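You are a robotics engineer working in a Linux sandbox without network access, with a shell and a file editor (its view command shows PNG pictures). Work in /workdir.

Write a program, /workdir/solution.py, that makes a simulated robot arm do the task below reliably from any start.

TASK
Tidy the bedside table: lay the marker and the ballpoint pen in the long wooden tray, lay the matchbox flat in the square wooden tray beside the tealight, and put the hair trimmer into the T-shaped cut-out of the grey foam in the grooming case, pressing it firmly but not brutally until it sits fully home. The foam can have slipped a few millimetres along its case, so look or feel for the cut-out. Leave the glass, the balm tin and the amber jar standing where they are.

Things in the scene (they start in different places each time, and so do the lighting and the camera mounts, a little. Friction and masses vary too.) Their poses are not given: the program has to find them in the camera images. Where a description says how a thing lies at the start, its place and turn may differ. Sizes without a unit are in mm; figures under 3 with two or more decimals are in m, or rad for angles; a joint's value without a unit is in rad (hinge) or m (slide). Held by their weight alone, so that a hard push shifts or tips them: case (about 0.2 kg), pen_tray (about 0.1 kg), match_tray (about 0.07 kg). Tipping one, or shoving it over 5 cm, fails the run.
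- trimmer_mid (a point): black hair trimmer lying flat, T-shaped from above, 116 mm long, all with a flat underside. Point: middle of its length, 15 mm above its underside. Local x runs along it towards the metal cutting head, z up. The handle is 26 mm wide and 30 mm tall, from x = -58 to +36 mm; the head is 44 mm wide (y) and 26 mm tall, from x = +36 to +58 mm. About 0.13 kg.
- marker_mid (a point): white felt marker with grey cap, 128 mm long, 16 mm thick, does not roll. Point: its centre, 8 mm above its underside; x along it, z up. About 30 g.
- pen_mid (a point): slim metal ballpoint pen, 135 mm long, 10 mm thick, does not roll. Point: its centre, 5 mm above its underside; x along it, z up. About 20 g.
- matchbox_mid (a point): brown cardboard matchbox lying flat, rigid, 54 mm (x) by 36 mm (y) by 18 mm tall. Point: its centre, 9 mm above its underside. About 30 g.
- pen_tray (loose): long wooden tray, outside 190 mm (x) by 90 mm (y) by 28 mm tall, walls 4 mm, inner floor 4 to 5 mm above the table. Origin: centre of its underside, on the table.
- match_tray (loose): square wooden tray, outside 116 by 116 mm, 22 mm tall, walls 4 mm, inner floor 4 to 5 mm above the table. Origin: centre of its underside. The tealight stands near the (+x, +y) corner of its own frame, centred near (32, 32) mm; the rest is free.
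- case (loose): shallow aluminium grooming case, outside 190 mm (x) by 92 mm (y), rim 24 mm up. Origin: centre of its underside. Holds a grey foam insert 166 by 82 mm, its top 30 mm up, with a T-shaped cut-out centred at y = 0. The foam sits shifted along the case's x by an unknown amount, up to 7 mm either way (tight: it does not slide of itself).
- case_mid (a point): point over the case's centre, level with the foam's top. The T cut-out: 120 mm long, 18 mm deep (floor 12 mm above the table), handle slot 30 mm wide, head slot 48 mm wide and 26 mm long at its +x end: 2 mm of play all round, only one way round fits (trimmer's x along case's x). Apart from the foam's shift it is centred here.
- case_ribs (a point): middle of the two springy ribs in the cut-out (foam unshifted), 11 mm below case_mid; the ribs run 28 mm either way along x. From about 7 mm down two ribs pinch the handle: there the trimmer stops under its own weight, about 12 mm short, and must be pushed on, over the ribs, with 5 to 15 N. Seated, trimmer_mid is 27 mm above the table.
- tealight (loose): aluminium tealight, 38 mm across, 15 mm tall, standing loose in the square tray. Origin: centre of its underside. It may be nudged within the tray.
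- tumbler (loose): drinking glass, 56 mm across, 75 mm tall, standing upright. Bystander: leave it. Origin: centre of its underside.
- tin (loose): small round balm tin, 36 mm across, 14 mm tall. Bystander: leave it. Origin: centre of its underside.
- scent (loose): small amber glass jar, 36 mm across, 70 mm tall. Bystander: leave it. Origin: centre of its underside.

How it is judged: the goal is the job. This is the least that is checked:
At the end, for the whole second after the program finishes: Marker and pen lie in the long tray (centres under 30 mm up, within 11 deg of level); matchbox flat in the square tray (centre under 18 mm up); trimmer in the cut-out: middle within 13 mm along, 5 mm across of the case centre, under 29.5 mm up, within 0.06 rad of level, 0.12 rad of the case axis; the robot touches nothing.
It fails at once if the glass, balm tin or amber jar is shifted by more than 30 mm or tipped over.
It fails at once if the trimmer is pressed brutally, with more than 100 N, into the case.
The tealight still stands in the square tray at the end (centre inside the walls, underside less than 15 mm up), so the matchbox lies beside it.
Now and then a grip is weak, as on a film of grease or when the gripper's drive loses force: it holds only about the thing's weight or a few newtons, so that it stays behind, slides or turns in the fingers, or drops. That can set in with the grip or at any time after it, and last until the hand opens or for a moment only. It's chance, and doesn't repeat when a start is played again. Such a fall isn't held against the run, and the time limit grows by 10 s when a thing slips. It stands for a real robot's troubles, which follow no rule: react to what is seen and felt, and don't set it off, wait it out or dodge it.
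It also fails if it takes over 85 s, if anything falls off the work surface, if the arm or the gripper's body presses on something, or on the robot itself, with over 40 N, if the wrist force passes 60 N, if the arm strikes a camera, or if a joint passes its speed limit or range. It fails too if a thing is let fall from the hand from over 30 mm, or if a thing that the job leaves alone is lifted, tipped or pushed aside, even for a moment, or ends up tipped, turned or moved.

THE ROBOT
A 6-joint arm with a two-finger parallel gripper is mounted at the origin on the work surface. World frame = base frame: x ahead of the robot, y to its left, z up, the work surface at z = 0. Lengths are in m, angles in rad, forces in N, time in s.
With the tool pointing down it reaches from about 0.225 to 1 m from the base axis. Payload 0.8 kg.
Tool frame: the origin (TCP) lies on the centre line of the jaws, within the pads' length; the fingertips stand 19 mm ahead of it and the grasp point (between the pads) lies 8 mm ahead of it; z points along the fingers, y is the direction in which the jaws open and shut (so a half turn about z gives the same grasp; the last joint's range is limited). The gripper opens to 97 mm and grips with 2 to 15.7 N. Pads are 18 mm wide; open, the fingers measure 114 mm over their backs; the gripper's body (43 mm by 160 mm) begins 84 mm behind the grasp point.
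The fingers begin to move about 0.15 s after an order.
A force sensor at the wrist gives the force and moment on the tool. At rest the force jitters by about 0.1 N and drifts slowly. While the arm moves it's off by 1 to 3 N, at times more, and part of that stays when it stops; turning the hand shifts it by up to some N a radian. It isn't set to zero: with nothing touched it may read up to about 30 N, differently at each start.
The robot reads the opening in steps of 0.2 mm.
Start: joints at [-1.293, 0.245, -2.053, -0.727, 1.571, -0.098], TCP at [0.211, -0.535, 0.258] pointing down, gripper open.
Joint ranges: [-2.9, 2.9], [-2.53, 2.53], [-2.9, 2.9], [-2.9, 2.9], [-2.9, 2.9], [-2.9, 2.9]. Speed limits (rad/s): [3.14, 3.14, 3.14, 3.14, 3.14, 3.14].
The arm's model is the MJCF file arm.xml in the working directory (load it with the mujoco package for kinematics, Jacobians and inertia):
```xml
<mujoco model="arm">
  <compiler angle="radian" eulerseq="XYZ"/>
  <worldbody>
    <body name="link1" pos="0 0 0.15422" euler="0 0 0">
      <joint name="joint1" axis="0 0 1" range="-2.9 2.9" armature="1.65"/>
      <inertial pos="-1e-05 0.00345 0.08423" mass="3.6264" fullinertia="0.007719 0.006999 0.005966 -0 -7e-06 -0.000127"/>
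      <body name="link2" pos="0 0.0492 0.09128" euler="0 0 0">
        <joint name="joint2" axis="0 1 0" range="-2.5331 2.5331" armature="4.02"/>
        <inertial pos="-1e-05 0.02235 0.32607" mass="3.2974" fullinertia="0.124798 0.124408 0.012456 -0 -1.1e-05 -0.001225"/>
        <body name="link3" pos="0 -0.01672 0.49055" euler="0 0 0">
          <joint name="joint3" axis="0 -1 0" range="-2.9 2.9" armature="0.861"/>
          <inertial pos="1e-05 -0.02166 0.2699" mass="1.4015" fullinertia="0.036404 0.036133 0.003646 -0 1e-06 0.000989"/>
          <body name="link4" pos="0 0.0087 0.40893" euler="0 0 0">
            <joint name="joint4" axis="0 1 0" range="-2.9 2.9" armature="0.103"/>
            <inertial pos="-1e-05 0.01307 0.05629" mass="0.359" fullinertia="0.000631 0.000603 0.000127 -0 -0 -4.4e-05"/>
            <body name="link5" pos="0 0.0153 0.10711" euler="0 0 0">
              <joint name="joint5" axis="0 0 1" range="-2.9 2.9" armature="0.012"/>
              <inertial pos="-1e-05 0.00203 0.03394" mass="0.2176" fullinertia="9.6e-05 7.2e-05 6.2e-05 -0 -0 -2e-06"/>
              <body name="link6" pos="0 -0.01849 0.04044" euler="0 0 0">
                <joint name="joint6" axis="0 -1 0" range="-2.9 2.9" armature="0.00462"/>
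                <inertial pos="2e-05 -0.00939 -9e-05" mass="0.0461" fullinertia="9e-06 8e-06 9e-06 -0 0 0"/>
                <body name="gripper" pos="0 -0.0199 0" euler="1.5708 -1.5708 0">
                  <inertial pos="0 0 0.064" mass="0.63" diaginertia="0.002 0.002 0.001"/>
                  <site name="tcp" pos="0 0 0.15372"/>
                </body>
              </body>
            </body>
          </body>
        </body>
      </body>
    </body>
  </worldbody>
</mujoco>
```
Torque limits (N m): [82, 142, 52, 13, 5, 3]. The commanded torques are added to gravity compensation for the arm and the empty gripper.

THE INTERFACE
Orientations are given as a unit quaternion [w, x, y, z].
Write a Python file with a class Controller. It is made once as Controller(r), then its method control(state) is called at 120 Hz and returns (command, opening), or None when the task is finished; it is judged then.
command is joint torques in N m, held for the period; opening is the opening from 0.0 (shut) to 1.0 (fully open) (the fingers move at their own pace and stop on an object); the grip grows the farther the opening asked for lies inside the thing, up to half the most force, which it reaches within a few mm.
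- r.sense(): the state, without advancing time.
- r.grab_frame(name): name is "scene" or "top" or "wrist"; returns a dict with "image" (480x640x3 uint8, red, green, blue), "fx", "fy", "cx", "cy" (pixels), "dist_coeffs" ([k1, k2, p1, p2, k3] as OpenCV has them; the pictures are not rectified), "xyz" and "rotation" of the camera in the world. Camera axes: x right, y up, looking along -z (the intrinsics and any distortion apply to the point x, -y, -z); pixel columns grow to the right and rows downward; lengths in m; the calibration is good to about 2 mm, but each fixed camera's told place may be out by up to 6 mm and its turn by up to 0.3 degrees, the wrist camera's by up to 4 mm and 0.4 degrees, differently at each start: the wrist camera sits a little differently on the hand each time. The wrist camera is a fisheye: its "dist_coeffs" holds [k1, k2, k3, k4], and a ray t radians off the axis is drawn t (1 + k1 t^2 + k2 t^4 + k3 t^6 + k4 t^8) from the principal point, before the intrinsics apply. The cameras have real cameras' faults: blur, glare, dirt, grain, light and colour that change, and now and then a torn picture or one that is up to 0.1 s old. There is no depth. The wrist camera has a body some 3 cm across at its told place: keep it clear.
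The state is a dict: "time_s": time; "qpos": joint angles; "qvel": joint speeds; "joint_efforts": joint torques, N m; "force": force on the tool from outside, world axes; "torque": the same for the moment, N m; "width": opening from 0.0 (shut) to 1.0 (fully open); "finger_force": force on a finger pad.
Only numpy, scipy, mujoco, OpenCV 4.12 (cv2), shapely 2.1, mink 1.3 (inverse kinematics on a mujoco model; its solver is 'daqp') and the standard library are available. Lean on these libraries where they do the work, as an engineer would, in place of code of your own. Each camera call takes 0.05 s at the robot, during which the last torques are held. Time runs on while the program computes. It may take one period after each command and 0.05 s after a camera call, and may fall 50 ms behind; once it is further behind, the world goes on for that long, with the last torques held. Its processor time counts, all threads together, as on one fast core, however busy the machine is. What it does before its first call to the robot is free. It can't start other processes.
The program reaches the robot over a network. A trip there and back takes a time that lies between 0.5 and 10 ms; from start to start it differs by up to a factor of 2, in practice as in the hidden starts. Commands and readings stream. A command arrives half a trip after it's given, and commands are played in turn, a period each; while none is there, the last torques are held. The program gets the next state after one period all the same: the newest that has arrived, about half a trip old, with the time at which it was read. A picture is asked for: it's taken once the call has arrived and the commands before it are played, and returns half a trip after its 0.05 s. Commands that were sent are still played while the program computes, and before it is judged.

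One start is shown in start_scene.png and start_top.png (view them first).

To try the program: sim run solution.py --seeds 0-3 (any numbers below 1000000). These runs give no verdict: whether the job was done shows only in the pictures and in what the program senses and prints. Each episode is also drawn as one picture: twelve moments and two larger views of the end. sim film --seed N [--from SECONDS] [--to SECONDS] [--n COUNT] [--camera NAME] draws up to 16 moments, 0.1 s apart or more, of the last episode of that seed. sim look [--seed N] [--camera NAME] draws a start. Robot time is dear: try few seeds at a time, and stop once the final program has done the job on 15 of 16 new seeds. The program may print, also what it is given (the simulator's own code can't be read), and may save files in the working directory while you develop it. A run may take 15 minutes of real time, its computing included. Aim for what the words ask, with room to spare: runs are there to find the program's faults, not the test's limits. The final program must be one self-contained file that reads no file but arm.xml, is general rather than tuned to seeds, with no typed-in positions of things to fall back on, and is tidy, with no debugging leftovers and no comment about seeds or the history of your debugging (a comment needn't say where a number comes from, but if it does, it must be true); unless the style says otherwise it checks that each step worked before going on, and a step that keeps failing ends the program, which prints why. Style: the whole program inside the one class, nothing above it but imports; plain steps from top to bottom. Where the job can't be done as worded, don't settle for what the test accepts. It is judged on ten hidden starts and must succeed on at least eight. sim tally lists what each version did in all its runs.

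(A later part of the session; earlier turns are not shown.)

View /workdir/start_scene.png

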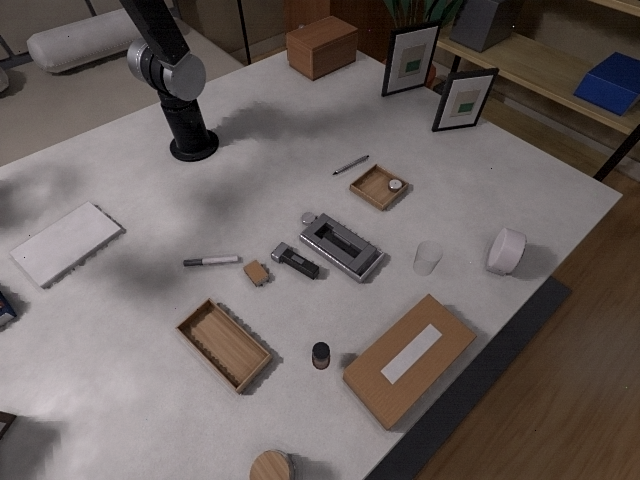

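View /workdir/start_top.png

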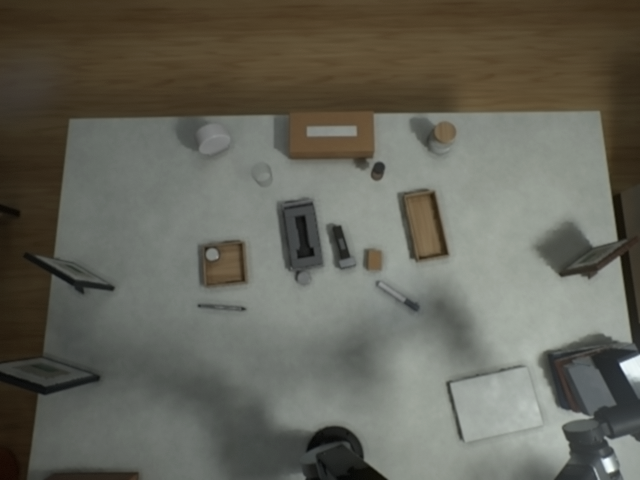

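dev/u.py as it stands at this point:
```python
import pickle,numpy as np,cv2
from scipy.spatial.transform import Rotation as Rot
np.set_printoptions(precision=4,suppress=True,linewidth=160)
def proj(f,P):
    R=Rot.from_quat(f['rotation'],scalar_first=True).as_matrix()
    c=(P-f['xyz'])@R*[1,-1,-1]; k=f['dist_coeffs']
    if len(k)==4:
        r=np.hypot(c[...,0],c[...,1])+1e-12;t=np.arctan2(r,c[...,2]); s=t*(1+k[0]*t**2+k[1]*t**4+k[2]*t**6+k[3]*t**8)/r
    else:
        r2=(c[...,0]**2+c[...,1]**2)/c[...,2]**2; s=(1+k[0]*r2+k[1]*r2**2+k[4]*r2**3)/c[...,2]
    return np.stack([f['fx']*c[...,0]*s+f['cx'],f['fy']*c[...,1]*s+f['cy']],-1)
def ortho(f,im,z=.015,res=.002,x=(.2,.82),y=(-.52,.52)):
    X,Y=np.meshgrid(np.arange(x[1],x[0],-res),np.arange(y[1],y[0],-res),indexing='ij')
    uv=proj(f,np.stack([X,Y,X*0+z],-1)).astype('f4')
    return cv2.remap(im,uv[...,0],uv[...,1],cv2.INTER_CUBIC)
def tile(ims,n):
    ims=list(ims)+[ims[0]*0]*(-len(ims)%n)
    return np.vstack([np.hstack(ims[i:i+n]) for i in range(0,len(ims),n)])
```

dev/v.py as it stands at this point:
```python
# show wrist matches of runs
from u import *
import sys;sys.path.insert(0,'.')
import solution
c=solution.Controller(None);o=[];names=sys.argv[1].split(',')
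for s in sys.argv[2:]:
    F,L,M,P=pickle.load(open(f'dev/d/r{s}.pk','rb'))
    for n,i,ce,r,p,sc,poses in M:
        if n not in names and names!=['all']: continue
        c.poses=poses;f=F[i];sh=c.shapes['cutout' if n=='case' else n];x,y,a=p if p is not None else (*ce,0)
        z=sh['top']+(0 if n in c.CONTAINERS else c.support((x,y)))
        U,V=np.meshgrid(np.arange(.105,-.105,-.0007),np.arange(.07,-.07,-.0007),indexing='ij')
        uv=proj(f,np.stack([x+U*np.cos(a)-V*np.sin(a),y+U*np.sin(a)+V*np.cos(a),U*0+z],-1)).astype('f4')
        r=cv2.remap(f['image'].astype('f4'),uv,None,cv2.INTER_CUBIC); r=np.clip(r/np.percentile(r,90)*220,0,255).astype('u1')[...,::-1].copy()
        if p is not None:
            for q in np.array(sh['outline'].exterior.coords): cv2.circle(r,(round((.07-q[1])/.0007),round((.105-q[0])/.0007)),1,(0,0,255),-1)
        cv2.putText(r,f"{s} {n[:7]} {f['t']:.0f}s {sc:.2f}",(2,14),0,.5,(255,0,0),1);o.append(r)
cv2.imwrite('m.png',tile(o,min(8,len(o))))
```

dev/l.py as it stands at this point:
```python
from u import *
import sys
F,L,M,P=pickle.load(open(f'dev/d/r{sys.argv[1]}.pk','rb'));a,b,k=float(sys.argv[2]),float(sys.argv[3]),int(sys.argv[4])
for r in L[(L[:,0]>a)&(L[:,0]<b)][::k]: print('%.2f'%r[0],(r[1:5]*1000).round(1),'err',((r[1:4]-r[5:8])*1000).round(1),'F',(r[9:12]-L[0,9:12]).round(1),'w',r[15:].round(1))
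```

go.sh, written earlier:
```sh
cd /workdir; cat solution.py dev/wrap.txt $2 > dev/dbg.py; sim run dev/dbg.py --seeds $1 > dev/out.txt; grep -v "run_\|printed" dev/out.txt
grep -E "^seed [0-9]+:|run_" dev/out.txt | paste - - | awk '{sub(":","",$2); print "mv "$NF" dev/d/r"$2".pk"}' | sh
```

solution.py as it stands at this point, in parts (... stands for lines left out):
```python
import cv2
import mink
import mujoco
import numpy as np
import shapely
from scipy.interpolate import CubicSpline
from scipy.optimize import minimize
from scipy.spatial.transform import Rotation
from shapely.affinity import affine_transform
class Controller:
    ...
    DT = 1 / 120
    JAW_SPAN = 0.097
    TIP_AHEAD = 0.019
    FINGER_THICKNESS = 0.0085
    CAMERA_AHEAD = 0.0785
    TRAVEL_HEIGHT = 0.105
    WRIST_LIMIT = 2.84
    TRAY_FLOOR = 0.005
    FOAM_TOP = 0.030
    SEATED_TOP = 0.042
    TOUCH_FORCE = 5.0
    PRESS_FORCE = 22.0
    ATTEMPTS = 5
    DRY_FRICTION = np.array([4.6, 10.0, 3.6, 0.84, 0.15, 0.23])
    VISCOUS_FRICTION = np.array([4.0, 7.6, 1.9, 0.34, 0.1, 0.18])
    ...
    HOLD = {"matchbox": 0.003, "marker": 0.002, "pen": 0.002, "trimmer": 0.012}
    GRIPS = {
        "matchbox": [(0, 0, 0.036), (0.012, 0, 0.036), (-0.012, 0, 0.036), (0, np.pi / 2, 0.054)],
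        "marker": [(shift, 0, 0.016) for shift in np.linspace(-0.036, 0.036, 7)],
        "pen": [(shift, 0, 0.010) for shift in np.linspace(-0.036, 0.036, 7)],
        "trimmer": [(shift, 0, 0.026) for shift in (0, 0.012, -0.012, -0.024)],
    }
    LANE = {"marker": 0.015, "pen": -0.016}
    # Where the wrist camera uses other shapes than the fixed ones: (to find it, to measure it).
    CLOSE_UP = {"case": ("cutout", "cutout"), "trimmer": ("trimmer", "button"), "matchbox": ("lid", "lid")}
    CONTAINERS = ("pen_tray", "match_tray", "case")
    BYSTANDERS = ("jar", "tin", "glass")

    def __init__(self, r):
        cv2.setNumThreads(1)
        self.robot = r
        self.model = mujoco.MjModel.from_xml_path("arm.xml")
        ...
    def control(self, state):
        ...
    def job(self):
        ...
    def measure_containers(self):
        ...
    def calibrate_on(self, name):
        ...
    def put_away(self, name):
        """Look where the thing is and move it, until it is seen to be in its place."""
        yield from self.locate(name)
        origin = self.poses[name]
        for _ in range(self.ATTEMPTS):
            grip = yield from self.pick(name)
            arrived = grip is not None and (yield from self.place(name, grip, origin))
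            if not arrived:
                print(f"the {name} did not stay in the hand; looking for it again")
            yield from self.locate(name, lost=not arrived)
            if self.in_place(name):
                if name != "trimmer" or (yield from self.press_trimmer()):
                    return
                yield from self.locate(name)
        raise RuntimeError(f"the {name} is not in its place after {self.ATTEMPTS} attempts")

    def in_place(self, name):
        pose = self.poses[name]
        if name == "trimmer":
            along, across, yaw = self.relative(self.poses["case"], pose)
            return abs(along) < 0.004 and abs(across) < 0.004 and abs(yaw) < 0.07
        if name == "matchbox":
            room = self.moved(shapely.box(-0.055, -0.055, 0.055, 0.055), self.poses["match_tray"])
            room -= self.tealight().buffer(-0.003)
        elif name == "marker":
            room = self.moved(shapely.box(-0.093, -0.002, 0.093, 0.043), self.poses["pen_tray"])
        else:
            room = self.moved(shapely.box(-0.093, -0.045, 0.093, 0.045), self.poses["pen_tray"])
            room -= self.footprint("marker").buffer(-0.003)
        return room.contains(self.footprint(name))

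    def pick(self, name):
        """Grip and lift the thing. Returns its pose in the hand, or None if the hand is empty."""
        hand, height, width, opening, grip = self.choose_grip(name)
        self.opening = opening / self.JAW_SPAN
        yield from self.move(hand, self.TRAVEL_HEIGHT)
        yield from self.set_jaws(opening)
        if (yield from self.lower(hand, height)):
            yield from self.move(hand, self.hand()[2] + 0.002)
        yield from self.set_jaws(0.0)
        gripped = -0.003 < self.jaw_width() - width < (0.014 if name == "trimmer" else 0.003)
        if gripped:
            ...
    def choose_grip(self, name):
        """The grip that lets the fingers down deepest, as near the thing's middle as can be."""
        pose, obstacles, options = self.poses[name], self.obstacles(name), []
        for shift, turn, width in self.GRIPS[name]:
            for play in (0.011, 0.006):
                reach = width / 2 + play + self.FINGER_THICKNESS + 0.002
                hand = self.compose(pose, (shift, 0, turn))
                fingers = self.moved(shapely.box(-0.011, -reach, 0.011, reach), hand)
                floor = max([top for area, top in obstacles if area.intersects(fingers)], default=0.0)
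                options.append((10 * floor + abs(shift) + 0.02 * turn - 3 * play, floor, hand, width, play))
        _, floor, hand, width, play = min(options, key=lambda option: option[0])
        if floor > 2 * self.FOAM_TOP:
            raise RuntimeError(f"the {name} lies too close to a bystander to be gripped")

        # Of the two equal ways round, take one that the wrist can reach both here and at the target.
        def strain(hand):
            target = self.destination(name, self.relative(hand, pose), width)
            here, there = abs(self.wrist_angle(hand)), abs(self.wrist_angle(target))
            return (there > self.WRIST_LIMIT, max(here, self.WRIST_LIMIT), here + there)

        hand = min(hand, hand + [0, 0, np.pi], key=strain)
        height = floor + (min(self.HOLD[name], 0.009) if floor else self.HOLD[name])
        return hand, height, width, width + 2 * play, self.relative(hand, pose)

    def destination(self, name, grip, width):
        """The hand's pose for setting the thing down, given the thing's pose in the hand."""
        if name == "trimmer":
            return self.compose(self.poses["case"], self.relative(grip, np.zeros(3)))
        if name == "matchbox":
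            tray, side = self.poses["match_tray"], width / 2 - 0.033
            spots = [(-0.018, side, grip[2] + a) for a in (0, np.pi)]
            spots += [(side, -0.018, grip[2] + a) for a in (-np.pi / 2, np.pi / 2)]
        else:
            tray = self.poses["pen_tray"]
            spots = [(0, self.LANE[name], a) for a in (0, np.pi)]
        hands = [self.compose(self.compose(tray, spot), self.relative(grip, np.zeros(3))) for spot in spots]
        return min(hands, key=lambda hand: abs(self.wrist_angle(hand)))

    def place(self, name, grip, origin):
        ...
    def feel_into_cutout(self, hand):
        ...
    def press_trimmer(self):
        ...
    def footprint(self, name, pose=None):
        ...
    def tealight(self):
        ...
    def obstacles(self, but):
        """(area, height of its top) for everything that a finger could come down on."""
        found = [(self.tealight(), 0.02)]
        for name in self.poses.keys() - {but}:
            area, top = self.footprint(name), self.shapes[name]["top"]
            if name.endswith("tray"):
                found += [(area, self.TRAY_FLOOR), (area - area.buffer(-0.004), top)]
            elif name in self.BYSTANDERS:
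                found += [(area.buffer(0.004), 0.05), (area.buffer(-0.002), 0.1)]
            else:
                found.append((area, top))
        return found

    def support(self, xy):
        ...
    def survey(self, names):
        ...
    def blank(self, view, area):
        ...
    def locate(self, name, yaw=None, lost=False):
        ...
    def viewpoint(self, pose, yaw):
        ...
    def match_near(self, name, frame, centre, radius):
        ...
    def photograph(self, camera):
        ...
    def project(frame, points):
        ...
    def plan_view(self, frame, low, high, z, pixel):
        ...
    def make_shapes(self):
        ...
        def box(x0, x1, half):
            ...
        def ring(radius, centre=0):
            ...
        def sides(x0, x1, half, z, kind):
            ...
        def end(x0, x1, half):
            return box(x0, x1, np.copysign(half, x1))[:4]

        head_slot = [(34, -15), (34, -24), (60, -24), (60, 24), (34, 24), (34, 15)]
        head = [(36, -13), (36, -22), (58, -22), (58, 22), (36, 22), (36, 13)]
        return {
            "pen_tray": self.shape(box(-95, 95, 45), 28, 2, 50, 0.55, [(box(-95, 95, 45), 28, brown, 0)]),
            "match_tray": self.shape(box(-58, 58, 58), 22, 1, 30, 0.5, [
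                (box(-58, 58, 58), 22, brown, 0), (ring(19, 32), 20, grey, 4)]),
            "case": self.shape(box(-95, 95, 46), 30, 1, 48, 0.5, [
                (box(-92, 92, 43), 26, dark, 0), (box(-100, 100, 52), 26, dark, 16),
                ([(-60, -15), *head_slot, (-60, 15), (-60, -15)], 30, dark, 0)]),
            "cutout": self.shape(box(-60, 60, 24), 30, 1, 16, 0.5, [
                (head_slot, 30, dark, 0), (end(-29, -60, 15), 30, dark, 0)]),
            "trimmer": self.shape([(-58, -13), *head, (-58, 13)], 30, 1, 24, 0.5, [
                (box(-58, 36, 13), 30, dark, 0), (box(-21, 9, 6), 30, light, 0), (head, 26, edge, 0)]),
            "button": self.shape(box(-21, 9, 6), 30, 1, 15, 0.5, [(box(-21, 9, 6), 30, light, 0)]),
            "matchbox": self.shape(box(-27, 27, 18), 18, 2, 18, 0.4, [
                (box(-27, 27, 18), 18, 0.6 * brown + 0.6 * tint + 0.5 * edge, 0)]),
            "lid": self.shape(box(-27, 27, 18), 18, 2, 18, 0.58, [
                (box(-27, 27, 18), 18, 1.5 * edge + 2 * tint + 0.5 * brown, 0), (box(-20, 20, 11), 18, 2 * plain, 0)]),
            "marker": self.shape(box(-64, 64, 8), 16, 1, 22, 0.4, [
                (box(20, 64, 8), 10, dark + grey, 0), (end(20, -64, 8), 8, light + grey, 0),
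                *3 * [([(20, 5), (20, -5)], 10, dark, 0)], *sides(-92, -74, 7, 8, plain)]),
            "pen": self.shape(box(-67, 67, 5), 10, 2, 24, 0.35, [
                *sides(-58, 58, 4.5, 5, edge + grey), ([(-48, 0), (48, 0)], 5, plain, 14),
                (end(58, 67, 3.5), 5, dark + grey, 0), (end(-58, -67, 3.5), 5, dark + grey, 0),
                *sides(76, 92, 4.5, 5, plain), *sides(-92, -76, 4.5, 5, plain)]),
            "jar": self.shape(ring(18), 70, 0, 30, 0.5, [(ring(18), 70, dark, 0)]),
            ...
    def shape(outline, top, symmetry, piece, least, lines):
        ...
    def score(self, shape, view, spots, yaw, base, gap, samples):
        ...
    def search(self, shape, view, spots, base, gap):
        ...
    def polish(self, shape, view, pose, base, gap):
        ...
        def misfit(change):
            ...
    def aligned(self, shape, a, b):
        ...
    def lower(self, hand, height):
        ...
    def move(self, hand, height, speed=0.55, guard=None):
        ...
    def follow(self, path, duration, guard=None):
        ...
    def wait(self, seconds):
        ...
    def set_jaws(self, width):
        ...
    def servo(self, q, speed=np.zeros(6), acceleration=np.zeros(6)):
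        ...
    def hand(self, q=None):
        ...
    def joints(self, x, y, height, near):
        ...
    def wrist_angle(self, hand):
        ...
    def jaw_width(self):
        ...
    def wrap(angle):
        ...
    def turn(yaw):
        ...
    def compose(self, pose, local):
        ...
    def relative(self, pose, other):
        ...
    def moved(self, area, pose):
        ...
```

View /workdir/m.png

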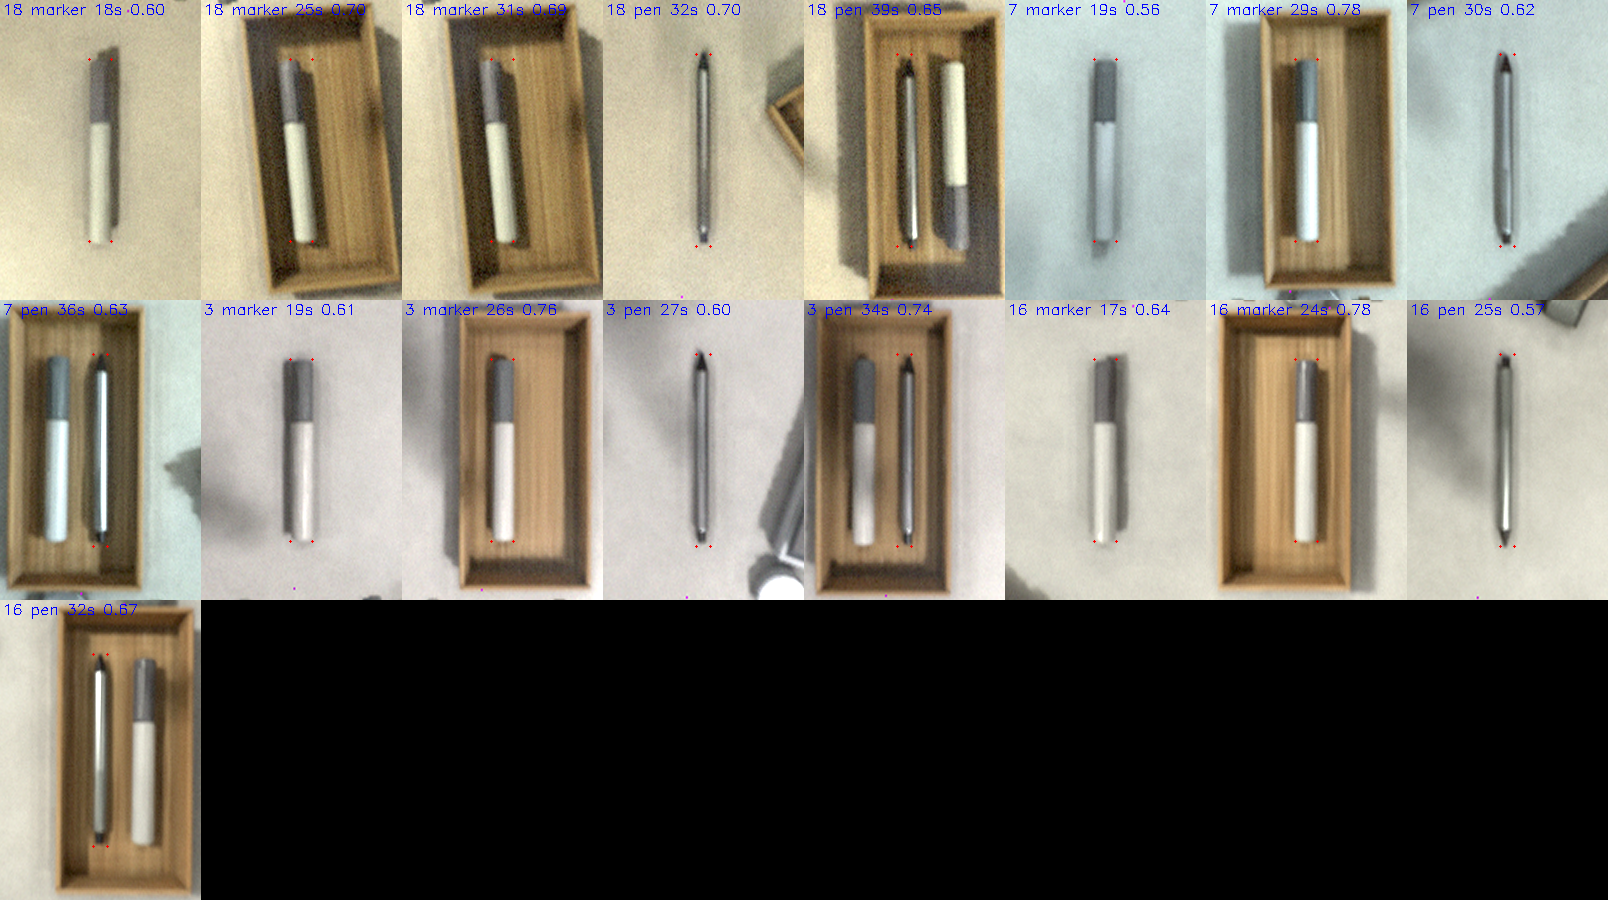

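```bash
cd /workdir; cat > dev/t11.py <<'E'
from u import *
import sys,glob;sys.path.insert(0,'.')
import solution
c=solution.Controller(None)
dark,light,brown,grey,edge=np.array([(-1,0,0,0),(1,0,0,0),(0,1.5,0,0),(0,-1,0,0),(0,0,1,0)]);plain=-.5*edge
box=lambda x0,x1,h:[(x0,-h),(x1,-h),(x1,h),(x0,h),(x0,-h)]
end=lambda x0,x1,h:box(x0,x1,np.copysign(h,x1))[:4]
sides=lambda x0,x1,half,z,kind:[([(x0, -half), (x1, -half)], z, kind, 0), ([(x1, half), (x0, half)], z, kind, 0)]
c.shapes['m1']=c.shape(box(-64,20,8),16,1,14,0,[(box(-64,20,7.5),8,light+grey,0)])
c.shapes['m2']=c.shape(box(-64,20,8),16,1,14,0,[(box(-64,20,7.5),8,light+grey,0),(end(20,64,7.5),8,2*grey+.3*edge,0)])
c.shapes['p1']=c.shape(box(-67,67,5),10,2,24,0,[*sides(-58,58,5,5,2*grey+.3*edge),([(58,3),(58,-3)],5,dark,0),([(-58,-3),(-58,3)],5,dark,0),(end(58,66,3),5,dark+grey,0),(end(-58,-66,3),5,dark+grey,0)])
c.shapes['p2']=c.shape(box(-67,67,5),10,2,24,0,[*sides(-56,56,5,5,2*grey),*sides(-56,56,2.5,8,light),(box(58,66,3),5,dark,0),(box(-66,-58,3),5,dark,0)])
for fn in sorted(glob.glob('dev/d/r[0-9]*.pk')):
    F,L,M,P=pickle.load(open(fn,'rb'))
    for n,i,ce,r,p,sc,poses in M:
        if n not in('marker','pen'):continue
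        f=dict(F[i],image=F[i]['image'].astype('f4'));c.poses=poses;out=''
        for d in [n,n[0]+'1',n[0]+'2']:
            c.CLOSE_UP[n]=(n,d);q=c.match_near(n,f,ce,r)
            if q is None: out+=' None';continue
            e=c.relative(poses['pen_tray'] if c.support(ce) else p,q);e[2]=c.wrap(2*e[2])/2;out+=f'  {(e*1000).round(0)}'
        print(n,'tray' if c.support(ce) else 'table',fn[6:],out)
E
python dev/t11.py | sort
```

```text
marker table r0.pk   [0. 0. 0.]  [-1. -0.  1.]  [-0. -0.  3.]
marker table r1.pk   [0. 0. 0.]  [-1.  0.  5.]  [ 0.  0. 13.]
marker table r11.pk   [0. 0. 0.]  [-1.  0.  1.]  [-0.  0. -1.]
marker table r12.pk   [0. 0. 0.]  [-1.  0. 23.]  [1. 0. 8.]
marker table r16.pk   [0. 0. 0.]  [-0. -0. -2.]  [1. 0. 2.]
marker table r18.pk   [0. 0. 0.]  [ -2.  -0. -19.]  [ 1. -0. -7.]
marker table r2.pk   [0. 0. 0.]  [  0.  -0. -17.]  [ 1.  0. -7.]
marker table r3.pk   [0. 0. 0.]  [-1.  0. 15.]  [ 0. -0.  6.]
marker table r7.pk   [0. 0. 0.]  [ 0.  0. -2.]  [ 0.  0. -4.]
marker table r8.pk   [0. 0. 0.]  [-0.  0. 17.]  [ 0. -0.  9.]
marker tray r0.pk   [ 1. 13. 83.]  [ 1. 15. -1.]  [ 0. 16. -7.]
marker tray r1.pk   [ 1. 15. -7.]  [  2.  15. -16.]  [ 1. 15. -9.]
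marker tray r11.pk   [ 1. 13. 90.]  [ 1. 15. -4.]  [  0.  16. -11.]
marker tray r12.pk   [ -0.  15. -10.]  [-2. 14. -1.]  [-1. 15.  3.]
marker tray r16.pk   [ 0. 15.  2.]  [  1.  15. -10.]  [ 0. 15. -5.]
marker tray r18.pk   [  -0.   12. -102.]  [-1. 15. -7.]  [-0. 15. -6.]
marker tray r18.pk   [  0.  13. -88.]  [-0. 15.  6.]  [ 0. 16. 11.]
marker tray r2.pk   [ 0. 16. 34.]  [-0. 15.  3.]  [ 0. 15.  3.]
marker tray r3.pk   [-0. 16.  3.]  [-1. 15. -2.]  [-0. 15.  3.]
marker tray r7.pk   [ -0.  15. -15.]  [-1. 15. -6.]  [-0. 15. -6.]
marker tray r8.pk   [ 0. 14. 71.]  [  1.  16. -10.]  [ 0. 15. -7.]
pen table r0.pk   [0. 0. 0.]  [-1. -0. -0.]  [-1.  0. -0.]
pen table r1.pk   [0. 0. 0.]  [  1.   5. -16.]  [ -3. -11. -36.]
pen table r11.pk   [0. 0. 0.]  [ 1. -1. -2.]  [ 1.  0. -5.]
pen table r12.pk   [-3.  4.  5.]  [-3.  4. -6.]  [-2.  5. -3.]
pen table r16.pk   [0. 0. 0.]  [  2.   3. -15.]  [-0.  2.  5.]
pen table r18.pk   [0. 0. 0.]  [0. 0. 1.]  [-0. -0.  2.]
pen table r2.pk   [-0. -0.  1.]  [ -2.  -1. -19.]  [-4.  5. -5.]
pen table r3.pk   [0. 0. 0.]  [-0.  2.  2.]  [-1.  2.  1.]
pen table r7.pk   [0. 0. 0.]  [-2.  1.  6.]  [-2.  1. 14.]
pen table r8.pk   [0. 0. 0.]  [0. 0. 3.]  [ 1. -1.  1.]
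pen tray r0.pk   [ -0. -16.  -5.]  [ -0. -16.  -2.]  [  0. -16.  -3.]
pen tray r1.pk   [  0. -15. -20.]  [  1. -16.   2.]  [  1. -16.   5.]
pen tray r11.pk   [ -2. -21.   8.]  [  0. -16.  -1.]  [  0. -15.  -4.]
pen tray r12.pk   [  1. -15. -12.]  [  2. -16.  -4.]  [  3. -15.  -7.]
pen tray r16.pk   [ -0. -16.   8.]  [  1. -16.   3.]  [  0. -16.   5.]
pen tray r18.pk   [ -5. -20. -19.]  [  1. -16.  -3.]  [  1. -16.   2.]
pen tray r2.pk   [ -4. -16. -14.]  [ -4. -16.  -2.]  [ -3. -15.  -0.]
pen tray r3.pk   [  1. -13.   6.]  [  0. -15.   1.]  [ -0. -15.   2.]
pen tray r7.pk   [ -1. -16.   9.]  [ -2. -16.  10.]  [ -1. -17.   5.]
pen tray r8.pk   [  3. -20.   5.]  [ -1. -16.  -6.]  [ -2. -16.  -4.]
```

```bash
cd /workdir; python - <<'E'
s=open('solution.py').read()
def rep(a,b):
    global s
    assert s.count(a)==1,a
    s=s.replace(a,b)
rep('''    CLOSE_UP = {"case": ("cutout", "cutout"), "trimmer": ("trimmer", "button"), "matchbox": ("lid", "lid")}
''','''    CLOSE_UP = {"case": ("cutout", "cutout"), "trimmer": ("trimmer", "button"), "matchbox": ("lid", "lid"),
                "marker": ("marker", "marker_body"), "pen": ("pen", "pen_body")}
''')
rep('''            "pen": self.shape''','''            "marker_body": self.shape(box(-64, 64, 8), 16, 1, 14, 0.4, [
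                (box(-64, 20, 7.5), 8, light + grey, 0), (end(20, 64, 7.5), 8, 2 * grey + 0.3 * edge, 0)]),
            "pen": self.shape''')
rep('''            "jar": self.shape''','''            "pen_body": self.shape(box(-67, 67, 5), 10, 2, 24, 0.35, [
                *sides(-58, 58, 5, 5, 2 * grey + 0.3 * edge),
                (box(58, 66, 3), 5, dark + grey, 0), (box(-66, -58, 3), 5, dark + grey, 0)]),
            "jar": self.shape''')
open('solution.py','w').write(s)
E
cat > dev/x_drop.txt <<'E'

class Controller(Controller):
    drop=None; done=(); opent=-9
    def place(s,name,grip,origin):
        if name not in s.done and len(s.done)<4:
            s.done+=(name,)
            if name in DROP:
                tgt=s.poses[{'matchbox':'match_tray','trimmer':'case'}.get(name,'pen_tray')][:2]
                s.drop=(tgt,np.linalg.norm(s.hand()[:2]-tgt)*DROP[name])
        return (yield from super().place(name,grip,origin))
    def control(s,st):
        o=super().control(st)
        if s.drop and np.linalg.norm(s.hand()[:2]-s.drop[0])<s.drop[1]:
            s.drop=None; s.opent=st['time_s']; print('  INJECT',s.opent,s.hand().round(3))
        if o and st['time_s']-s.opent<.1: o=(o[0],.6)
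        return o
DROP={'matchbox':.8,'pen':.7}
E
sh dev/go.sh 4 dev/x_drop.txt
```

```text
seed 4: ran (57.88 s, 2.55 s of it while the program computed)
  peaks (forces smoothed over 0.04 s; joint_speed as a share of its limit): {'wrist_N': 4.46, 'joint_speed': 0.75}
      3.6 see match_tray r0.035 0.72 [  9.  -10.2] 
      5.5 see match_tray r0.035 0.71 [1.1 1.7] 
      6.6 see pen_tray r0.035 0.71 [ 9.1 -4.6] 
      7.8 see case r0.035 0.79 [ 4.7 -0.1] 
      10.2 see matchbox r0.035 0.97 [-2.3 -2.8] 
      grip matchbox h0.003 open0.058 [0. 0. 0.] j6 1.40
      15.3 holding 36.0
      INJECT 15.8083 [ 0.401 -0.267  0.105 -1.673]
    the matchbox did not stay in the hand; looking for it again
      17.9 see matchbox r0.13 0.97 [-60.3  17.5] 
      18.8 see matchbox r0.035 0.98 [-1.2  0.5] 
      grip matchbox h0.003 open0.058 [ 0.     0.    -3.142] j6 0.40
      21.6 holding 36.2
      25.2 see matchbox r0.035 0.81 [-1.5 -0.2] 
    matchbox put away at 25.2 s
      26.7 see marker r0.035 0.57 [-4.3  4. ] 
      grip marker h0.002 open0.038 [ 0.     0.    -3.142] j6 0.35
      29.5 holding 15.5
      33.0 see marker r0.035 0.79 [ 0.7 -0.2] 
    marker put away at 33.0 s
      34.4 see pen r0.035 0.50 [-2.7  2.3] 
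      grip pen h0.002 open0.032 [ 0.     0.    -3.142] j6 1.21
      37.2 holding 9.8
      INJECT 37.6 [ 0.556 -0.135  0.105 -1.152]
    the pen did not stay in the hand; looking for it again
      39.1 see pen r0.13 0.65 [-6.6 22. ] 
      grip pen h0.018 open0.032 [ 0.     0.    -3.142] j6 0.19
      40.9 touch at 19.8 for 18.0
    the pen did not stay in the hand; looking for it again
      43.5 see pen r0.13 0.65 [0.3 0.3] 
      grip pen h0.018 open0.032 [0.    0.    3.142] j6 0.19
      45.3 touch at 19.8 for 18.0
    the pen did not stay in the hand; looking for it again
      47.8 see pen r0.13 0.64 [0.2 0.2] 
      grip pen h0.018 open0.032 [ 0.     0.    -3.142] j6 0.20
      49.5 touch at 19.8 for 18.0
    the pen did not stay in the hand; looking for it again
      52.0 see pen r0.13 0.65 [ 0.5 -0.3] 
      grip pen h0.018 open0.032 [ 0.     0.    -3.142] j6 0.19
      53.7 touch at 19.8 for 18.0
    the pen did not stay in the hand; looking for it again
      56.3 see pen r0.13 0.64 [ 0.6 -0.3] 
    Stopped at 56.3 s: the pen is not in its place after 5 attempts
    cam [1.2 0.5]
seed 4 drawn, picture: /workdir/pics/film_48_4.png
1 run
```

```bash
cd /workdir; python dev/v.py pen 4; python dev/l.py 4 37.5 38 3;python dev/l.py 4 40.5 42 8
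```

View /workdir/m.png

```text
37.51 [  535.6  -152.3   104.9 -1373.7] err [-1.7 -1.3 -0.1] F [-0.1 -1.7  0.8] w [9.8 7.8 0.  0. ]
37.53 [  540.8  -148.1   104.9 -1318.2] err [-1.8 -1.5 -0.1] F [-0.2  0.2 -0.1] w [9.8 7.8 0.  0. ]
37.56 [  546.3  -143.5   104.9 -1258.5] err [-1.9 -1.6 -0.1] F [-0.6  0.3 -0.3] w [9.8 7.8 0.  0. ]
37.58 [  552.2  -138.7   105.  -1195.4] err [-2.  -1.7 -0. ] F [-1.3  0.1 -0.1] w [9.8 7.8 0.  0. ]
37.61 [  558.4  -133.6   105.  -1129.4] err [-2.1 -1.8 -0. ] F [-1.7  0.  -1.1] w [9.8 7.8 0.  0. ]
37.63 [  564.9  -128.3   105.  -1061.2] err [-2.2 -1.8 -0. ] F [ 0.6  0.5 -1.6] w [9.8 7.8 0.  0. ]
37.66 [ 571.5 -122.9  105.  -991.7] err [-2.2 -1.9 -0. ] F [ 0.7  1.7 -0.6] w [9.8 7.8 0.  0. ]
37.68 [ 578.2 -117.4  105.  -921.4] err [-2.3 -1.9 -0. ] F [ 1.   1.3 -0.7] w [9.8 7.8 0.  0. ]
37.71 [ 584.9 -111.9  105.  -851.2] err [-2.3 -1.9 -0. ] F [ 1.6 -0.3 -1. ] w [9.8 7.8 0.  0. ]
37.73 [ 591.6 -106.4  105.  -781.9] err [-2.2 -1.8 -0. ] F [1.9 1.4 0.5] w [9.8 7.8 0.  0. ]
37.76 [ 598.1 -101.   105.  -714.1] err [-2.2 -1.8 -0. ] F [3.1 0.8 0.7] w [10.   0.1  0.   0. ]
37.78 [ 604.5  -95.7  105.  -648.6] err [-2.1 -1.7 -0. ] F [1.5 0.3 1.7] w [11.5  0.   0.   0. ]
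37.81 [ 610.6  -90.7  105.  -586. ] err [-2.  -1.6  0. ] F [1.2 0.3 0.2] w [13.8  0.   0.   0. ]
37.83 [ 616.5  -85.9  105.  -526.9] err [-1.8 -1.5  0. ] F [-0.4  1.1  2.1] w [16.7  0.   0.   0. ]
37.86 [ 621.9  -81.5  105.1 -471.9] err [-1.7 -1.4  0.1] F [-1.6  0.1  1.6] w [19.6  0.   0.   0. ]
37.88 [ 626.9  -77.4  105.1 -421.3] err [-1.5 -1.3  0.1] F [-0.2  0.5  0.3] w [20.2  0.   0.   0. ]
37.91 [ 631.4  -73.6  105.  -375.6] err [-1.4 -1.1  0. ] F [-0.4 -0.4 -0.9] w [18.9  0.   0.   0. ]
37.93 [ 635.5  -70.3  105.  -335.1] err [-1.2 -1.   0. ] F [ 0.4  0.2 -0.1] w [16.5  0.   0.   0. ]
37.96 [ 639.   -67.4  105.  -300. ] err [-1.1 -0.8  0. ] F [ 0.9  1.6 -0.4] w [13.6  0.   0.   0. ]
37.98 [ 642.   -64.9  105.  -270.4] err [-0.9 -0.7  0. ] F [0.2 0.9 0.1] w [10.5  0.   0.   0. ]
40.51 [ 639.9  -39.2   34.  -340.4] err [0.2 0.  0.2] F [ 0.2 -0.1  0.3] w [32.  0. 32.  0.]
40.58 [ 639.9  -39.2   32.9 -340.4] err [0.2 0.  0.3] F [ 0.6 -0.3  0.2] w [32.  0. 32.  0.]
40.64 [ 639.9  -39.2   30.7 -340.4] err [0.2 0.  0.4] F [0.7 0.7 0.1] w [32.  0. 32.  0.]
40.71 [ 639.9  -39.2   27.5 -340.4] err [0.1 0.  0.5] F [ 0.5  0.  -0. ] w [32.  0. 32.  0.]
40.77 [ 639.8  -39.2   24.1 -340.4] err [0.  0.  0.4] F [ 0.6  0.5 -0.4] w [32.  0. 32.  0.]
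40.84 [ 639.7  -39.2   21.  -340.4] err [-0.1  0.1  0.3] F [ 0.2 -0.  -0.4] w [32.  0. 32.  0.]
40.91 [ 640.1  -39.2   19.8 -340.5] err [ 0.3 -0.1  0.1] F [ 1.6 -0.3  4.5] w [32.   2.6 32.   0. ]
40.98 [ 640.   -39.2   19.9 -340.4] err [ 0.2 -0.1  0. ] F [0.9 0.2 0.3] w [32.   0.2 32.   0. ]
41.04 [ 639.7  -39.2   20.4 -340.4] err [-0.1  0.  -0.2] F [ 0.3  0.2 -0.2] w [32.  0. 32.  0.]
41.11 [ 639.6  -39.2   21.3 -340.4] err [-0.2  0.1 -0.2] F [ 0.2  0.2 -0.1] w [32.  0. 32.  0.]
41.17 [ 639.7  -39.2   21.7 -340.4] err [-0.1  0.1 -0.1] F [ 0.3  0.1 -0.2] w [32.  0. 32.  0.]
41.24 [ 639.6  -39.2   21.7 -340.4] err [-0.1  0.1 -0.1] F [ 0.5 -0.3  0.2] w [32.  0.  0.  0.]
41.31 [ 639.6  -39.2   21.6 -340.4] err [-0.1  0.1 -0.1] F [ 0.2 -0.   0. ] w [32.  0.  0.  0.]
41.38 [ 639.7  -39.2   21.7 -340.4] err [-0.1  0.1 -0.1] F [ 0.1 -0.  -0.2] w [30.4  0.   0.   0. ]
41.44 [ 639.7  -39.2   21.7 -340.4] err [-0.1  0.1 -0.1] F [ 0.3 -0.1 -0.3] w [22.7  0.   0.   0. ]
41.51 [ 639.7  -39.2   21.7 -340.4] err [-0.1  0.1 -0.1] F [ 0.3  0.1 -0.3] w [13.5  0.   0.   0. ]
41.58 [ 639.7  -39.2   21.7 -340.4] err [-0.1  0.1 -0.1] F [ 0.3 -0.2 -0.1] w [4.4 0.  0.  0. ]
41.64 [ 639.7  -39.2   21.7 -340.4] err [-0.1  0.1 -0.1] F [ 0.2  0.2 -0.2] w [1.1 0.  0.  0. ]
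41.71 [ 639.7  -39.2   21.7 -340.4] err [-0.1  0.1 -0.1] F [ 0.2  0.1 -0.4] w [ 0.5  0.  32.   0. ]
41.77 [ 639.7  -39.2   21.7 -340.4] err [-0.1  0.1 -0.1] F [ 0.3 -0.1  0. ] w [ 0.5  0.  32.   0. ]
41.84 [ 639.7  -39.2   21.7 -340.4] err [-0.1  0.1 -0.1] F [ 0.5 -0.1 -0.2] w [ 0.5  0.  32.   0. ]
41.91 [ 639.7  -39.2   21.7 -340.4] err [-0.1  0.1 -0.1] F [ 0.3 -0.2 -0. ] w [ 5.5  0.  32.   0. ]
41.98 [ 639.7  -39.2   21.7 -340.4] err [-0.1  0.1 -0.1] F [ 0.4  0.1 -0.2] w [14.2  0.  32.   0. ]
```

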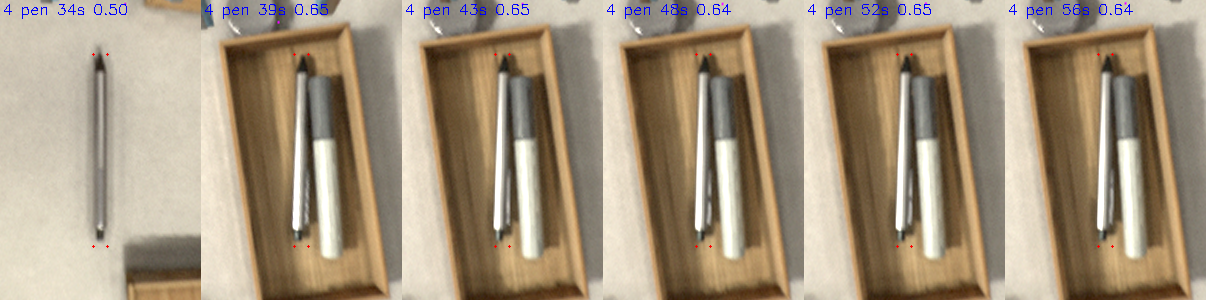

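```bash
cd /workdir; python - <<'E'
s=open('solution.py').read()
def rep(a,b):
    global s
    assert s.count(a)==1,a
    s=s.replace(a,b)
rep('''    LANE = {"marker": 0.015, "pen": -0.016}
''','')
rep('''            if not arrived:
                print(f"the {name} did not stay in the hand; looking for it again")
            yield from self.locate(name, lost=not arrived)
''','''            yield from (self.locate(name) if arrived else self.find_fallen(name))
''')
rep('''    def in_place(self''','''    def find_fallen(self, name):
        """Find a thing that did not stay in the hand, and measure again what it may have knocked."""
        print(f"the {name} did not stay in the hand; looking for it again")
        yield from self.locate(name, lost=True)
        for other in ("pen_tray", "match_tray", "matchbox", "marker", "pen", "trimmer"):
            if other != name and self.footprint(other).distance(self.footprint(name)) < 0.01:
                yield from self.locate(other)

    def in_place(self''')
rep('''        elif name == "marker":
            room = self.moved(shapely.box(-0.093, -0.002, 0.093, 0.043), self.poses["pen_tray"])
        else:
            room = self.moved(shapely.box(-0.093, -0.045, 0.093, 0.045), self.poses["pen_tray"])
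            room -= self.footprint("marker").buffer(-0.003)
        return room.contains(self.footprint(name))
''','''            return room.contains(self.footprint(name))
        room = self.moved(shapely.box(-0.093, -0.043, 0.093, 0.043), self.poses["pen_tray"])
        if name == "marker":
            return room.contains(self.footprint(name)) and self.pen_lane()[0] > 0.001
        return (room - self.footprint("marker").buffer(-0.003)).contains(self.footprint(name))

    def pen_lane(self):
        """(clearance, offset across the tray) of the lane that keeps pen and fingers off the marker."""
        needed = self.shapes["pen"]["outline"] | shapely.box(-0.01, -0.018, 0.01, 0.018)
        lanes = [(self.moved(needed, self.compose(self.poses["pen_tray"], (0, offset, 0))), offset)
                 for offset in (-0.018, 0.018)]
        return max((area.distance(self.footprint("marker")), offset) for area, offset in lanes)
''')
rep('''            tray = self.poses["pen_tray"]
            spots = [(0, self.LANE[name], a) for a in (0, np.pi)]''','''            tray, lane = self.poses["pen_tray"], 0.015 if name == "marker" else self.pen_lane()[1]
            spots = [(0, lane, a) for a in (0, np.pi)]''')
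rep("for play in (0.011, 0.006):","for play in (0.011, 0.006, 0.003):")
rep('''            else:
                found.append((area, top))''','''            else:
                found.append((area, top + (0 if name == "case" else self.support(self.poses[name][:2]))))''')
open('solution.py','w').write(s)
E
sed -i "s/^DROP=.*/import random; DROP={n:random.choice([1.1,.9,.7,.5,.3,.15]) for n in random.sample(['matchbox','marker','pen'],1)+['trimmer']}/" dev/x_drop.txt
sh dev/go.sh 4,5,6,9,10,15 dev/x_drop.txt | grep -v "drawn\|see .*_tray r0.035 0.[678]"
```

```text
seed 4: ran (78.28 s, 3.57 s of it while the program computed)
  peaks (forces smoothed over 0.04 s; joint_speed as a share of its limit): {'wrist_N': 21.48, 'joint_speed': 0.75}
      9.2 see case r0.035 0.79 [ 4.8 -0. ] 
      11.7 see matchbox r0.035 0.97 [-2.6 -2.9] 
      grip matchbox h0.003 open0.058 [ 0.     0.    -3.142] j6 1.38
      16.7 holding 36.2
      21.2 see matchbox r0.035 0.81 [-1.5 -0.3] 
    matchbox put away at 21.2 s
      22.6 see marker r0.035 0.57 [-4.4  4.1] 
      grip marker h0.002 open0.038 [0.    0.    3.142] j6 0.34
      25.4 holding 15.5
      28.9 see marker r0.035 0.79 [ 0.8 -0.4] 
    marker put away at 28.9 s
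      30.3 see pen r0.035 0.50 [-2.9  3.3] 
      grip pen h0.002 open0.032 [ 0.     0.    -3.142] j6 1.21
      33.1 holding 9.8
      INJECT 33.6333 [ 0.587 -0.111  0.105 -0.828]
    the pen did not stay in the hand; looking for it again
      35.0 see pen r0.13 0.63 [ 2.5 22.1] 
      36.4 see marker r0.035 0.76 [0.4 5.3] 
    pen put away at 36.4 s
      37.7 see trimmer r0.035 0.73 [-7.7  4.3] [  287.     91.1 -2033.1]
      grip trimmer h0.012 open0.048 [0. 0. 0.] j6 -0.32
      40.5 holding 26.0
      INJECT 40.875 [0.506 0.248 0.105 1.217]
      41.5 see case r0.035 0.78 [ 0.9 -0.1] 
    the trimmer did not stay in the hand; looking for it again
      42.5 see trimmer r0.13 0.66 [ 32.1 -31.6] [  -57.2    99.2 -1374.2]
      43.5 see trimmer r0.035 0.71 [-2.2  1.5] [  -54.7    98.3 -1331.1]
      grip trimmer h0.012 open0.048 [ 0.     0.    -3.142] j6 1.77
      48.5 holding 26.9
      51.2 see case r0.035 0.79 [-0.3  0.1] 
      55.4 see trimmer r0.035 0.65 [-2.8  0.8] [ 2.7 -0.1 17.1]
    the trimmer's top is at 51.5 mm (seated: 42 mm)
      58.8 see trimmer r0.035 0.63 [2.3 0.6] [ 0.7 -1.2  0.3]
      grip trimmer h0.039 open0.048 [ 0.     0.    -3.142] j6 0.60
      61.3 holding 26.0
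      63.1 see case r0.035 0.78 [0.2 0.3] 
      65.7 touch at 38.6 for 33.0
      73.8 see trimmer r0.035 0.68 [-2.  -1.3] [ 1.   1.4 -5.5]
    the trimmer's top is at 42.0 mm (seated: 42 mm)
    trimmer put away at 77.0 s
    cam [1.3 0.5]
seed 5: ran (52.38 s, 4.54 s of it while the program computed)
  peaks (forces smoothed over 0.04 s; joint_speed as a share of its limit): {'wrist_N': 21.69, 'joint_speed': 0.75}
      6.0 see case r0.035 0.83 [ 4.7 -7.5] 
      7.9 see case r0.035 0.81 [5.5 2.1] 
      12.1 see matchbox r0.035 1.00 [-0.8 -0.8] 
      grip matchbox h0.003 open0.058 [ 0.     0.    -3.142] j6 -0.04
      14.9 holding 36.0
      18.8 see matchbox r0.035 0.92 [-0.6 -0.2] 
    matchbox put away at 18.8 s
      20.0 see marker r0.035 0.55 [-4.3 -0.3] 
      grip marker h0.002 open0.038 [ 0.     0.    -3.142] j6 -0.36
      22.8 holding 15.5
      INJECT 23.1333 [0.375 0.309 0.105 0.593]
    the marker did not stay in the hand; looking for it again
      24.6 see marker r0.13 0.78 [-20.9  -2.1] 
    marker put away at 25.5 s
      26.5 see pen r0.035 0.60 [-4.5 -1.5] 
      grip pen h0.002 open0.032 [ 0.     0.    -3.142] j6 0.09
      29.3 holding 9.8
      32.9 see pen r0.035 0.84 [-0.2  0.1] 
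    pen put away at 32.9 s
      34.4 see trimmer r0.035 0.78 [-0.5 -1.3] [ 104.3 -253.7  100.5]
      grip trimmer h0.012 open0.048 [ 0.     0.    -3.142] j6 -0.30
      37.1 holding 26.0
      INJECT 37.4333 [ 0.545 -0.151  0.105 -0.27 ]
      38.5 see case r0.035 0.83 [ 0.8 -0.2] 
    the trimmer did not stay in the hand; looking for it again
      39.5 see trimmer r0.13 0.77 [ 3.7 61.6] [  23.8 -155.5 -741.3]
      40.5 see trimmer r0.035 0.78 [-0.2  0.3] [  24.  -155.8 -717.7]
      grip trimmer h0.012 open0.048 [ 0.     0.    -3.142] j6 0.39
      43.3 holding 26.2
      44.0 see case r0.035 0.82 [ 0.3 -0. ] 
      47.9 see trimmer r0.035 0.68 [-0.2  0.4] [-0.6 -0.2 -2.2]
    the trimmer's top is at 42.0 mm (seated: 42 mm)
    trimmer put away at 51.1 s
    cam [ 3.6 -1.1]
seed 6: ran (46.08 s, 4.53 s of it while the program computed)
  peaks (forces smoothed over 0.04 s; joint_speed as a share of its limit): {'wrist_N': 1.95, 'joint_speed': 0.74}
      5.2 see case r0.035 0.70 [ 2.9 -0.5] 
      7.1 see case r0.035 0.72 [ 0.8 -0. ] 
      11.1 see matchbox r0.035 0.91 [-2.  1.] 
      grip matchbox h0.003 open0.058 [0.    0.    3.142] j6 0.67
      13.9 holding 36.0
      17.7 see matchbox r0.035 0.83 [-0.3  0.4] 
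    matchbox put away at 17.7 s
      18.6 see marker r0.035 0.51 [-3.7  1.5] 
      grip marker h0.002 open0.038 [0. 0. 0.] j6 -0.91
      21.5 holding 15.5
      INJECT 21.9667 [0.544 0.218 0.105 0.72 ]
    the marker did not stay in the hand; looking for it again
      23.7 see marker r0.13 0.56 [  1.8 -41.5] 
      24.7 see marker r0.035 0.51 [0.5 1.4] 
      grip marker h0.030 open0.038 [0. 0. 0.] j6 0.43
    the marker did not stay in the hand; looking for it again
      29.3 see marker r0.13 0.50 [-0.2  0.2] 
      grip marker h0.030 open0.038 [0. 0. 0.] j6 0.43
    the marker did not stay in the hand; looking for it again
      34.1 see marker r0.13 0.50 [-0.2 -0.1] 
      grip marker h0.030 open0.038 [0. 0. 0.] j6 0.43
    the marker did not stay in the hand; looking for it again
      38.8 see marker r0.13 0.50 [-0.1  0.1] 
      grip marker h0.030 open0.038 [0. 0. 0.] j6 0.42
    the marker did not stay in the hand; looking for it again
      43.7 see marker r0.13 0.53 [ 0.2 -2.4] 
    Stopped at 44.7 s: the marker is not in its place after 5 attempts
    cam [ 0.4 -0.4]
seed 9: ran (63.04 s, 3.62 s of it while the program computed)
  peaks (forces smoothed over 0.04 s; joint_speed as a share of its limit): {'wrist_N': 21.93, 'joint_speed': 0.75}
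      5.1 see case r0.035 0.75 [-7.6 -6.9] 
      7.0 see case r0.035 0.74 [ 2.8 -0.3] 
      12.0 see matchbox r0.035 0.92 [0.7 0.6] 
      grip matchbox h0.003 open0.058 [0. 0. 0.] j6 -1.30
      14.8 holding 36.0
      INJECT 15.2 [0.463 0.097 0.105 1.155]
    the matchbox did not stay in the hand; looking for it again
      17.6 see matchbox r0.13 0.94 [-43.3 -59.3] 
      18.5 see matchbox r0.035 0.94 [0.5 0.3] 
      grip matchbox h0.003 open0.058 [0. 0. 0.] j6 -0.57
      21.4 holding 36.0
      25.3 see matchbox r0.035 0.84 [-1.   0.6] 
    matchbox put away at 25.3 s
      27.7 see marker r0.035 0.49 [0.7 1.9] 
      grip marker h0.002 open0.038 [ 0.     0.    -3.142] j6 1.50
      32.8 holding 15.5
      37.0 see marker r0.035 0.76 [ 0.5 -0.4] 
    marker put away at 37.0 s
      38.0 see pen r0.035 0.52 [1.8 4.3] 
      grip pen h0.002 open0.032 [0. 0. 0.] j6 -0.76
      40.8 holding 9.8
      44.5 see pen r0.035 0.68 [-0.1  0.1] 
    pen put away at 44.5 s
      45.6 see trimmer r0.035 0.72 [-0.5  3.3] [   89.5  -205.5 -1057.4]
      grip trimmer h0.012 open0.048 [ 0.     0.    -3.142] j6 0.17
      48.4 holding 26.0
      INJECT 48.5583 [ 0.393 -0.268  0.104 -0.993]
      49.2 see case r0.035 0.74 [-2.  -0.7] 
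    the trimmer did not stay in the hand; looking for it again
      50.2 see trimmer r0.13 0.70 [18.9 19.2] [  -37.4   -93.5 -2612.1]
      grip trimmer h0.012 open0.048 [ 0.     0.    -3.142] j6 1.77
      53.5 holding 26.0
      54.5 see case r0.035 0.75 [-0.3 -0. ] 
      57.2 touch at 34.0 for 33.0
      58.6 see trimmer r0.035 0.64 [-0.2  0.3] [-0.4  0.2 -5.7]
    the trimmer's top is at 42.0 mm (seated: 42 mm)
    trimmer put away at 61.7 s
    cam [ 1.3 -1.3]
seed 10: ran (32.01 s, 2.87 s of it while the program computed)
  peaks (forces smoothed over 0.04 s; joint_speed as a share of its limit): {'wrist_N': 1.96, 'joint_speed': 0.75}
      4.0 see case r0.035 0.81 [ 6.7 -2.9] 
      5.9 see case r0.035 0.80 [-5.2  2.6] 
      9.2 see matchbox r0.035 0.98 [-1.6  1. ] 
      grip matchbox h0.003 open0.058 [0.    0.    3.142] j6 0.19
      12.0 holding 36.0
      INJECT 12.0417 [ 0.432 -0.026  0.105 -0.384]
    the matchbox did not stay in the hand; looking for it again
      13.8 see matchbox r0.13 0.43 None 
      18.6 see matchbox r0.035 0.51 None 
      18.6 see matchbox r0.13 0.52 None 
      23.2 see matchbox r0.035 0.55 None 
      23.2 see matchbox r0.13 0.55 None 
      27.7 see matchbox r0.035 0.45 None 
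      27.7 see matchbox r0.13 0.51 None 
    Stopped at 30.4 s: the wrist camera does not show the matchbox
    cam [-1.6  3.3]
seed 15: ran (57.99 s, 3.55 s of it while the program computed)
  peaks (forces smoothed over 0.04 s; joint_speed as a share of its limit): {'wrist_N': 21.12, 'joint_speed': 0.75}
      8.8 see case r0.035 0.82 [ 1.2 -5.2] 
      9.7 see matchbox r0.035 0.98 [1.7 2. ] 
      grip matchbox h0.003 open0.058 [0. 0. 0.] j6 1.45
      12.5 holding 36.0
      16.8 see matchbox r0.035 0.78 [-0.3  0. ] 
    matchbox put away at 16.8 s
      17.7 see marker r0.035 0.52 [-1.6  2.3] 
      grip marker h0.002 open0.038 [0. 0. 0.] j6 -0.03
      20.6 holding 15.6
      INJECT 20.9833 [ 0.521 -0.107  0.105 -0.104]
    the marker did not stay in the hand; looking for it again
      23.9 see marker r0.13 0.74 [ 14.4 -52.6] 
      24.9 see marker r0.035 0.75 [-0.   0.8] 
    marker put away at 25.5 s
      27.1 see pen r0.035 0.48 [-4.8  4.2] 
      grip pen h0.002 open0.032 [ 0.     0.    -3.142] j6 0.98
      30.0 holding 9.8
      33.9 see pen r0.035 0.72 [ 3.9 -0.7] 
    pen put away at 33.9 s
      35.1 see trimmer r0.035 0.68 [-2.6  2.4] [ -22.8  620.4 -841.8]
      grip trimmer h0.012 open0.048 [0.    0.    3.142] j6 0.45
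      37.9 holding 26.0
      INJECT 38.2583 [ 0.449 -0.208  0.105 -0.79 ]
      39.5 see case r0.035 0.82 [0.6 0.1] 
    the trimmer did not stay in the hand; looking for it again
      40.8 see trimmer r0.13 0.42 None 
      45.6 see trimmer r0.035 0.69 [ 0.8 -4.1] [-23.7 333.1 696.2]
      grip trimmer h0.012 open0.048 [ 0.     0.    -3.142] j6 -0.52
      48.4 holding 26.2
      49.4 see case r0.035 0.82 [ 0.5 -0.1] 
      52.1 touch at 34.0 for 33.0
      53.6 see trimmer r0.035 0.65 [-0.  -0.4] [-0.9 -0.  -2.3]
    the trimmer's top is at 42.0 mm (seated: 42 mm)
    trimmer put away at 56.7 s
    cam [0.6 4.1]
6 run
```

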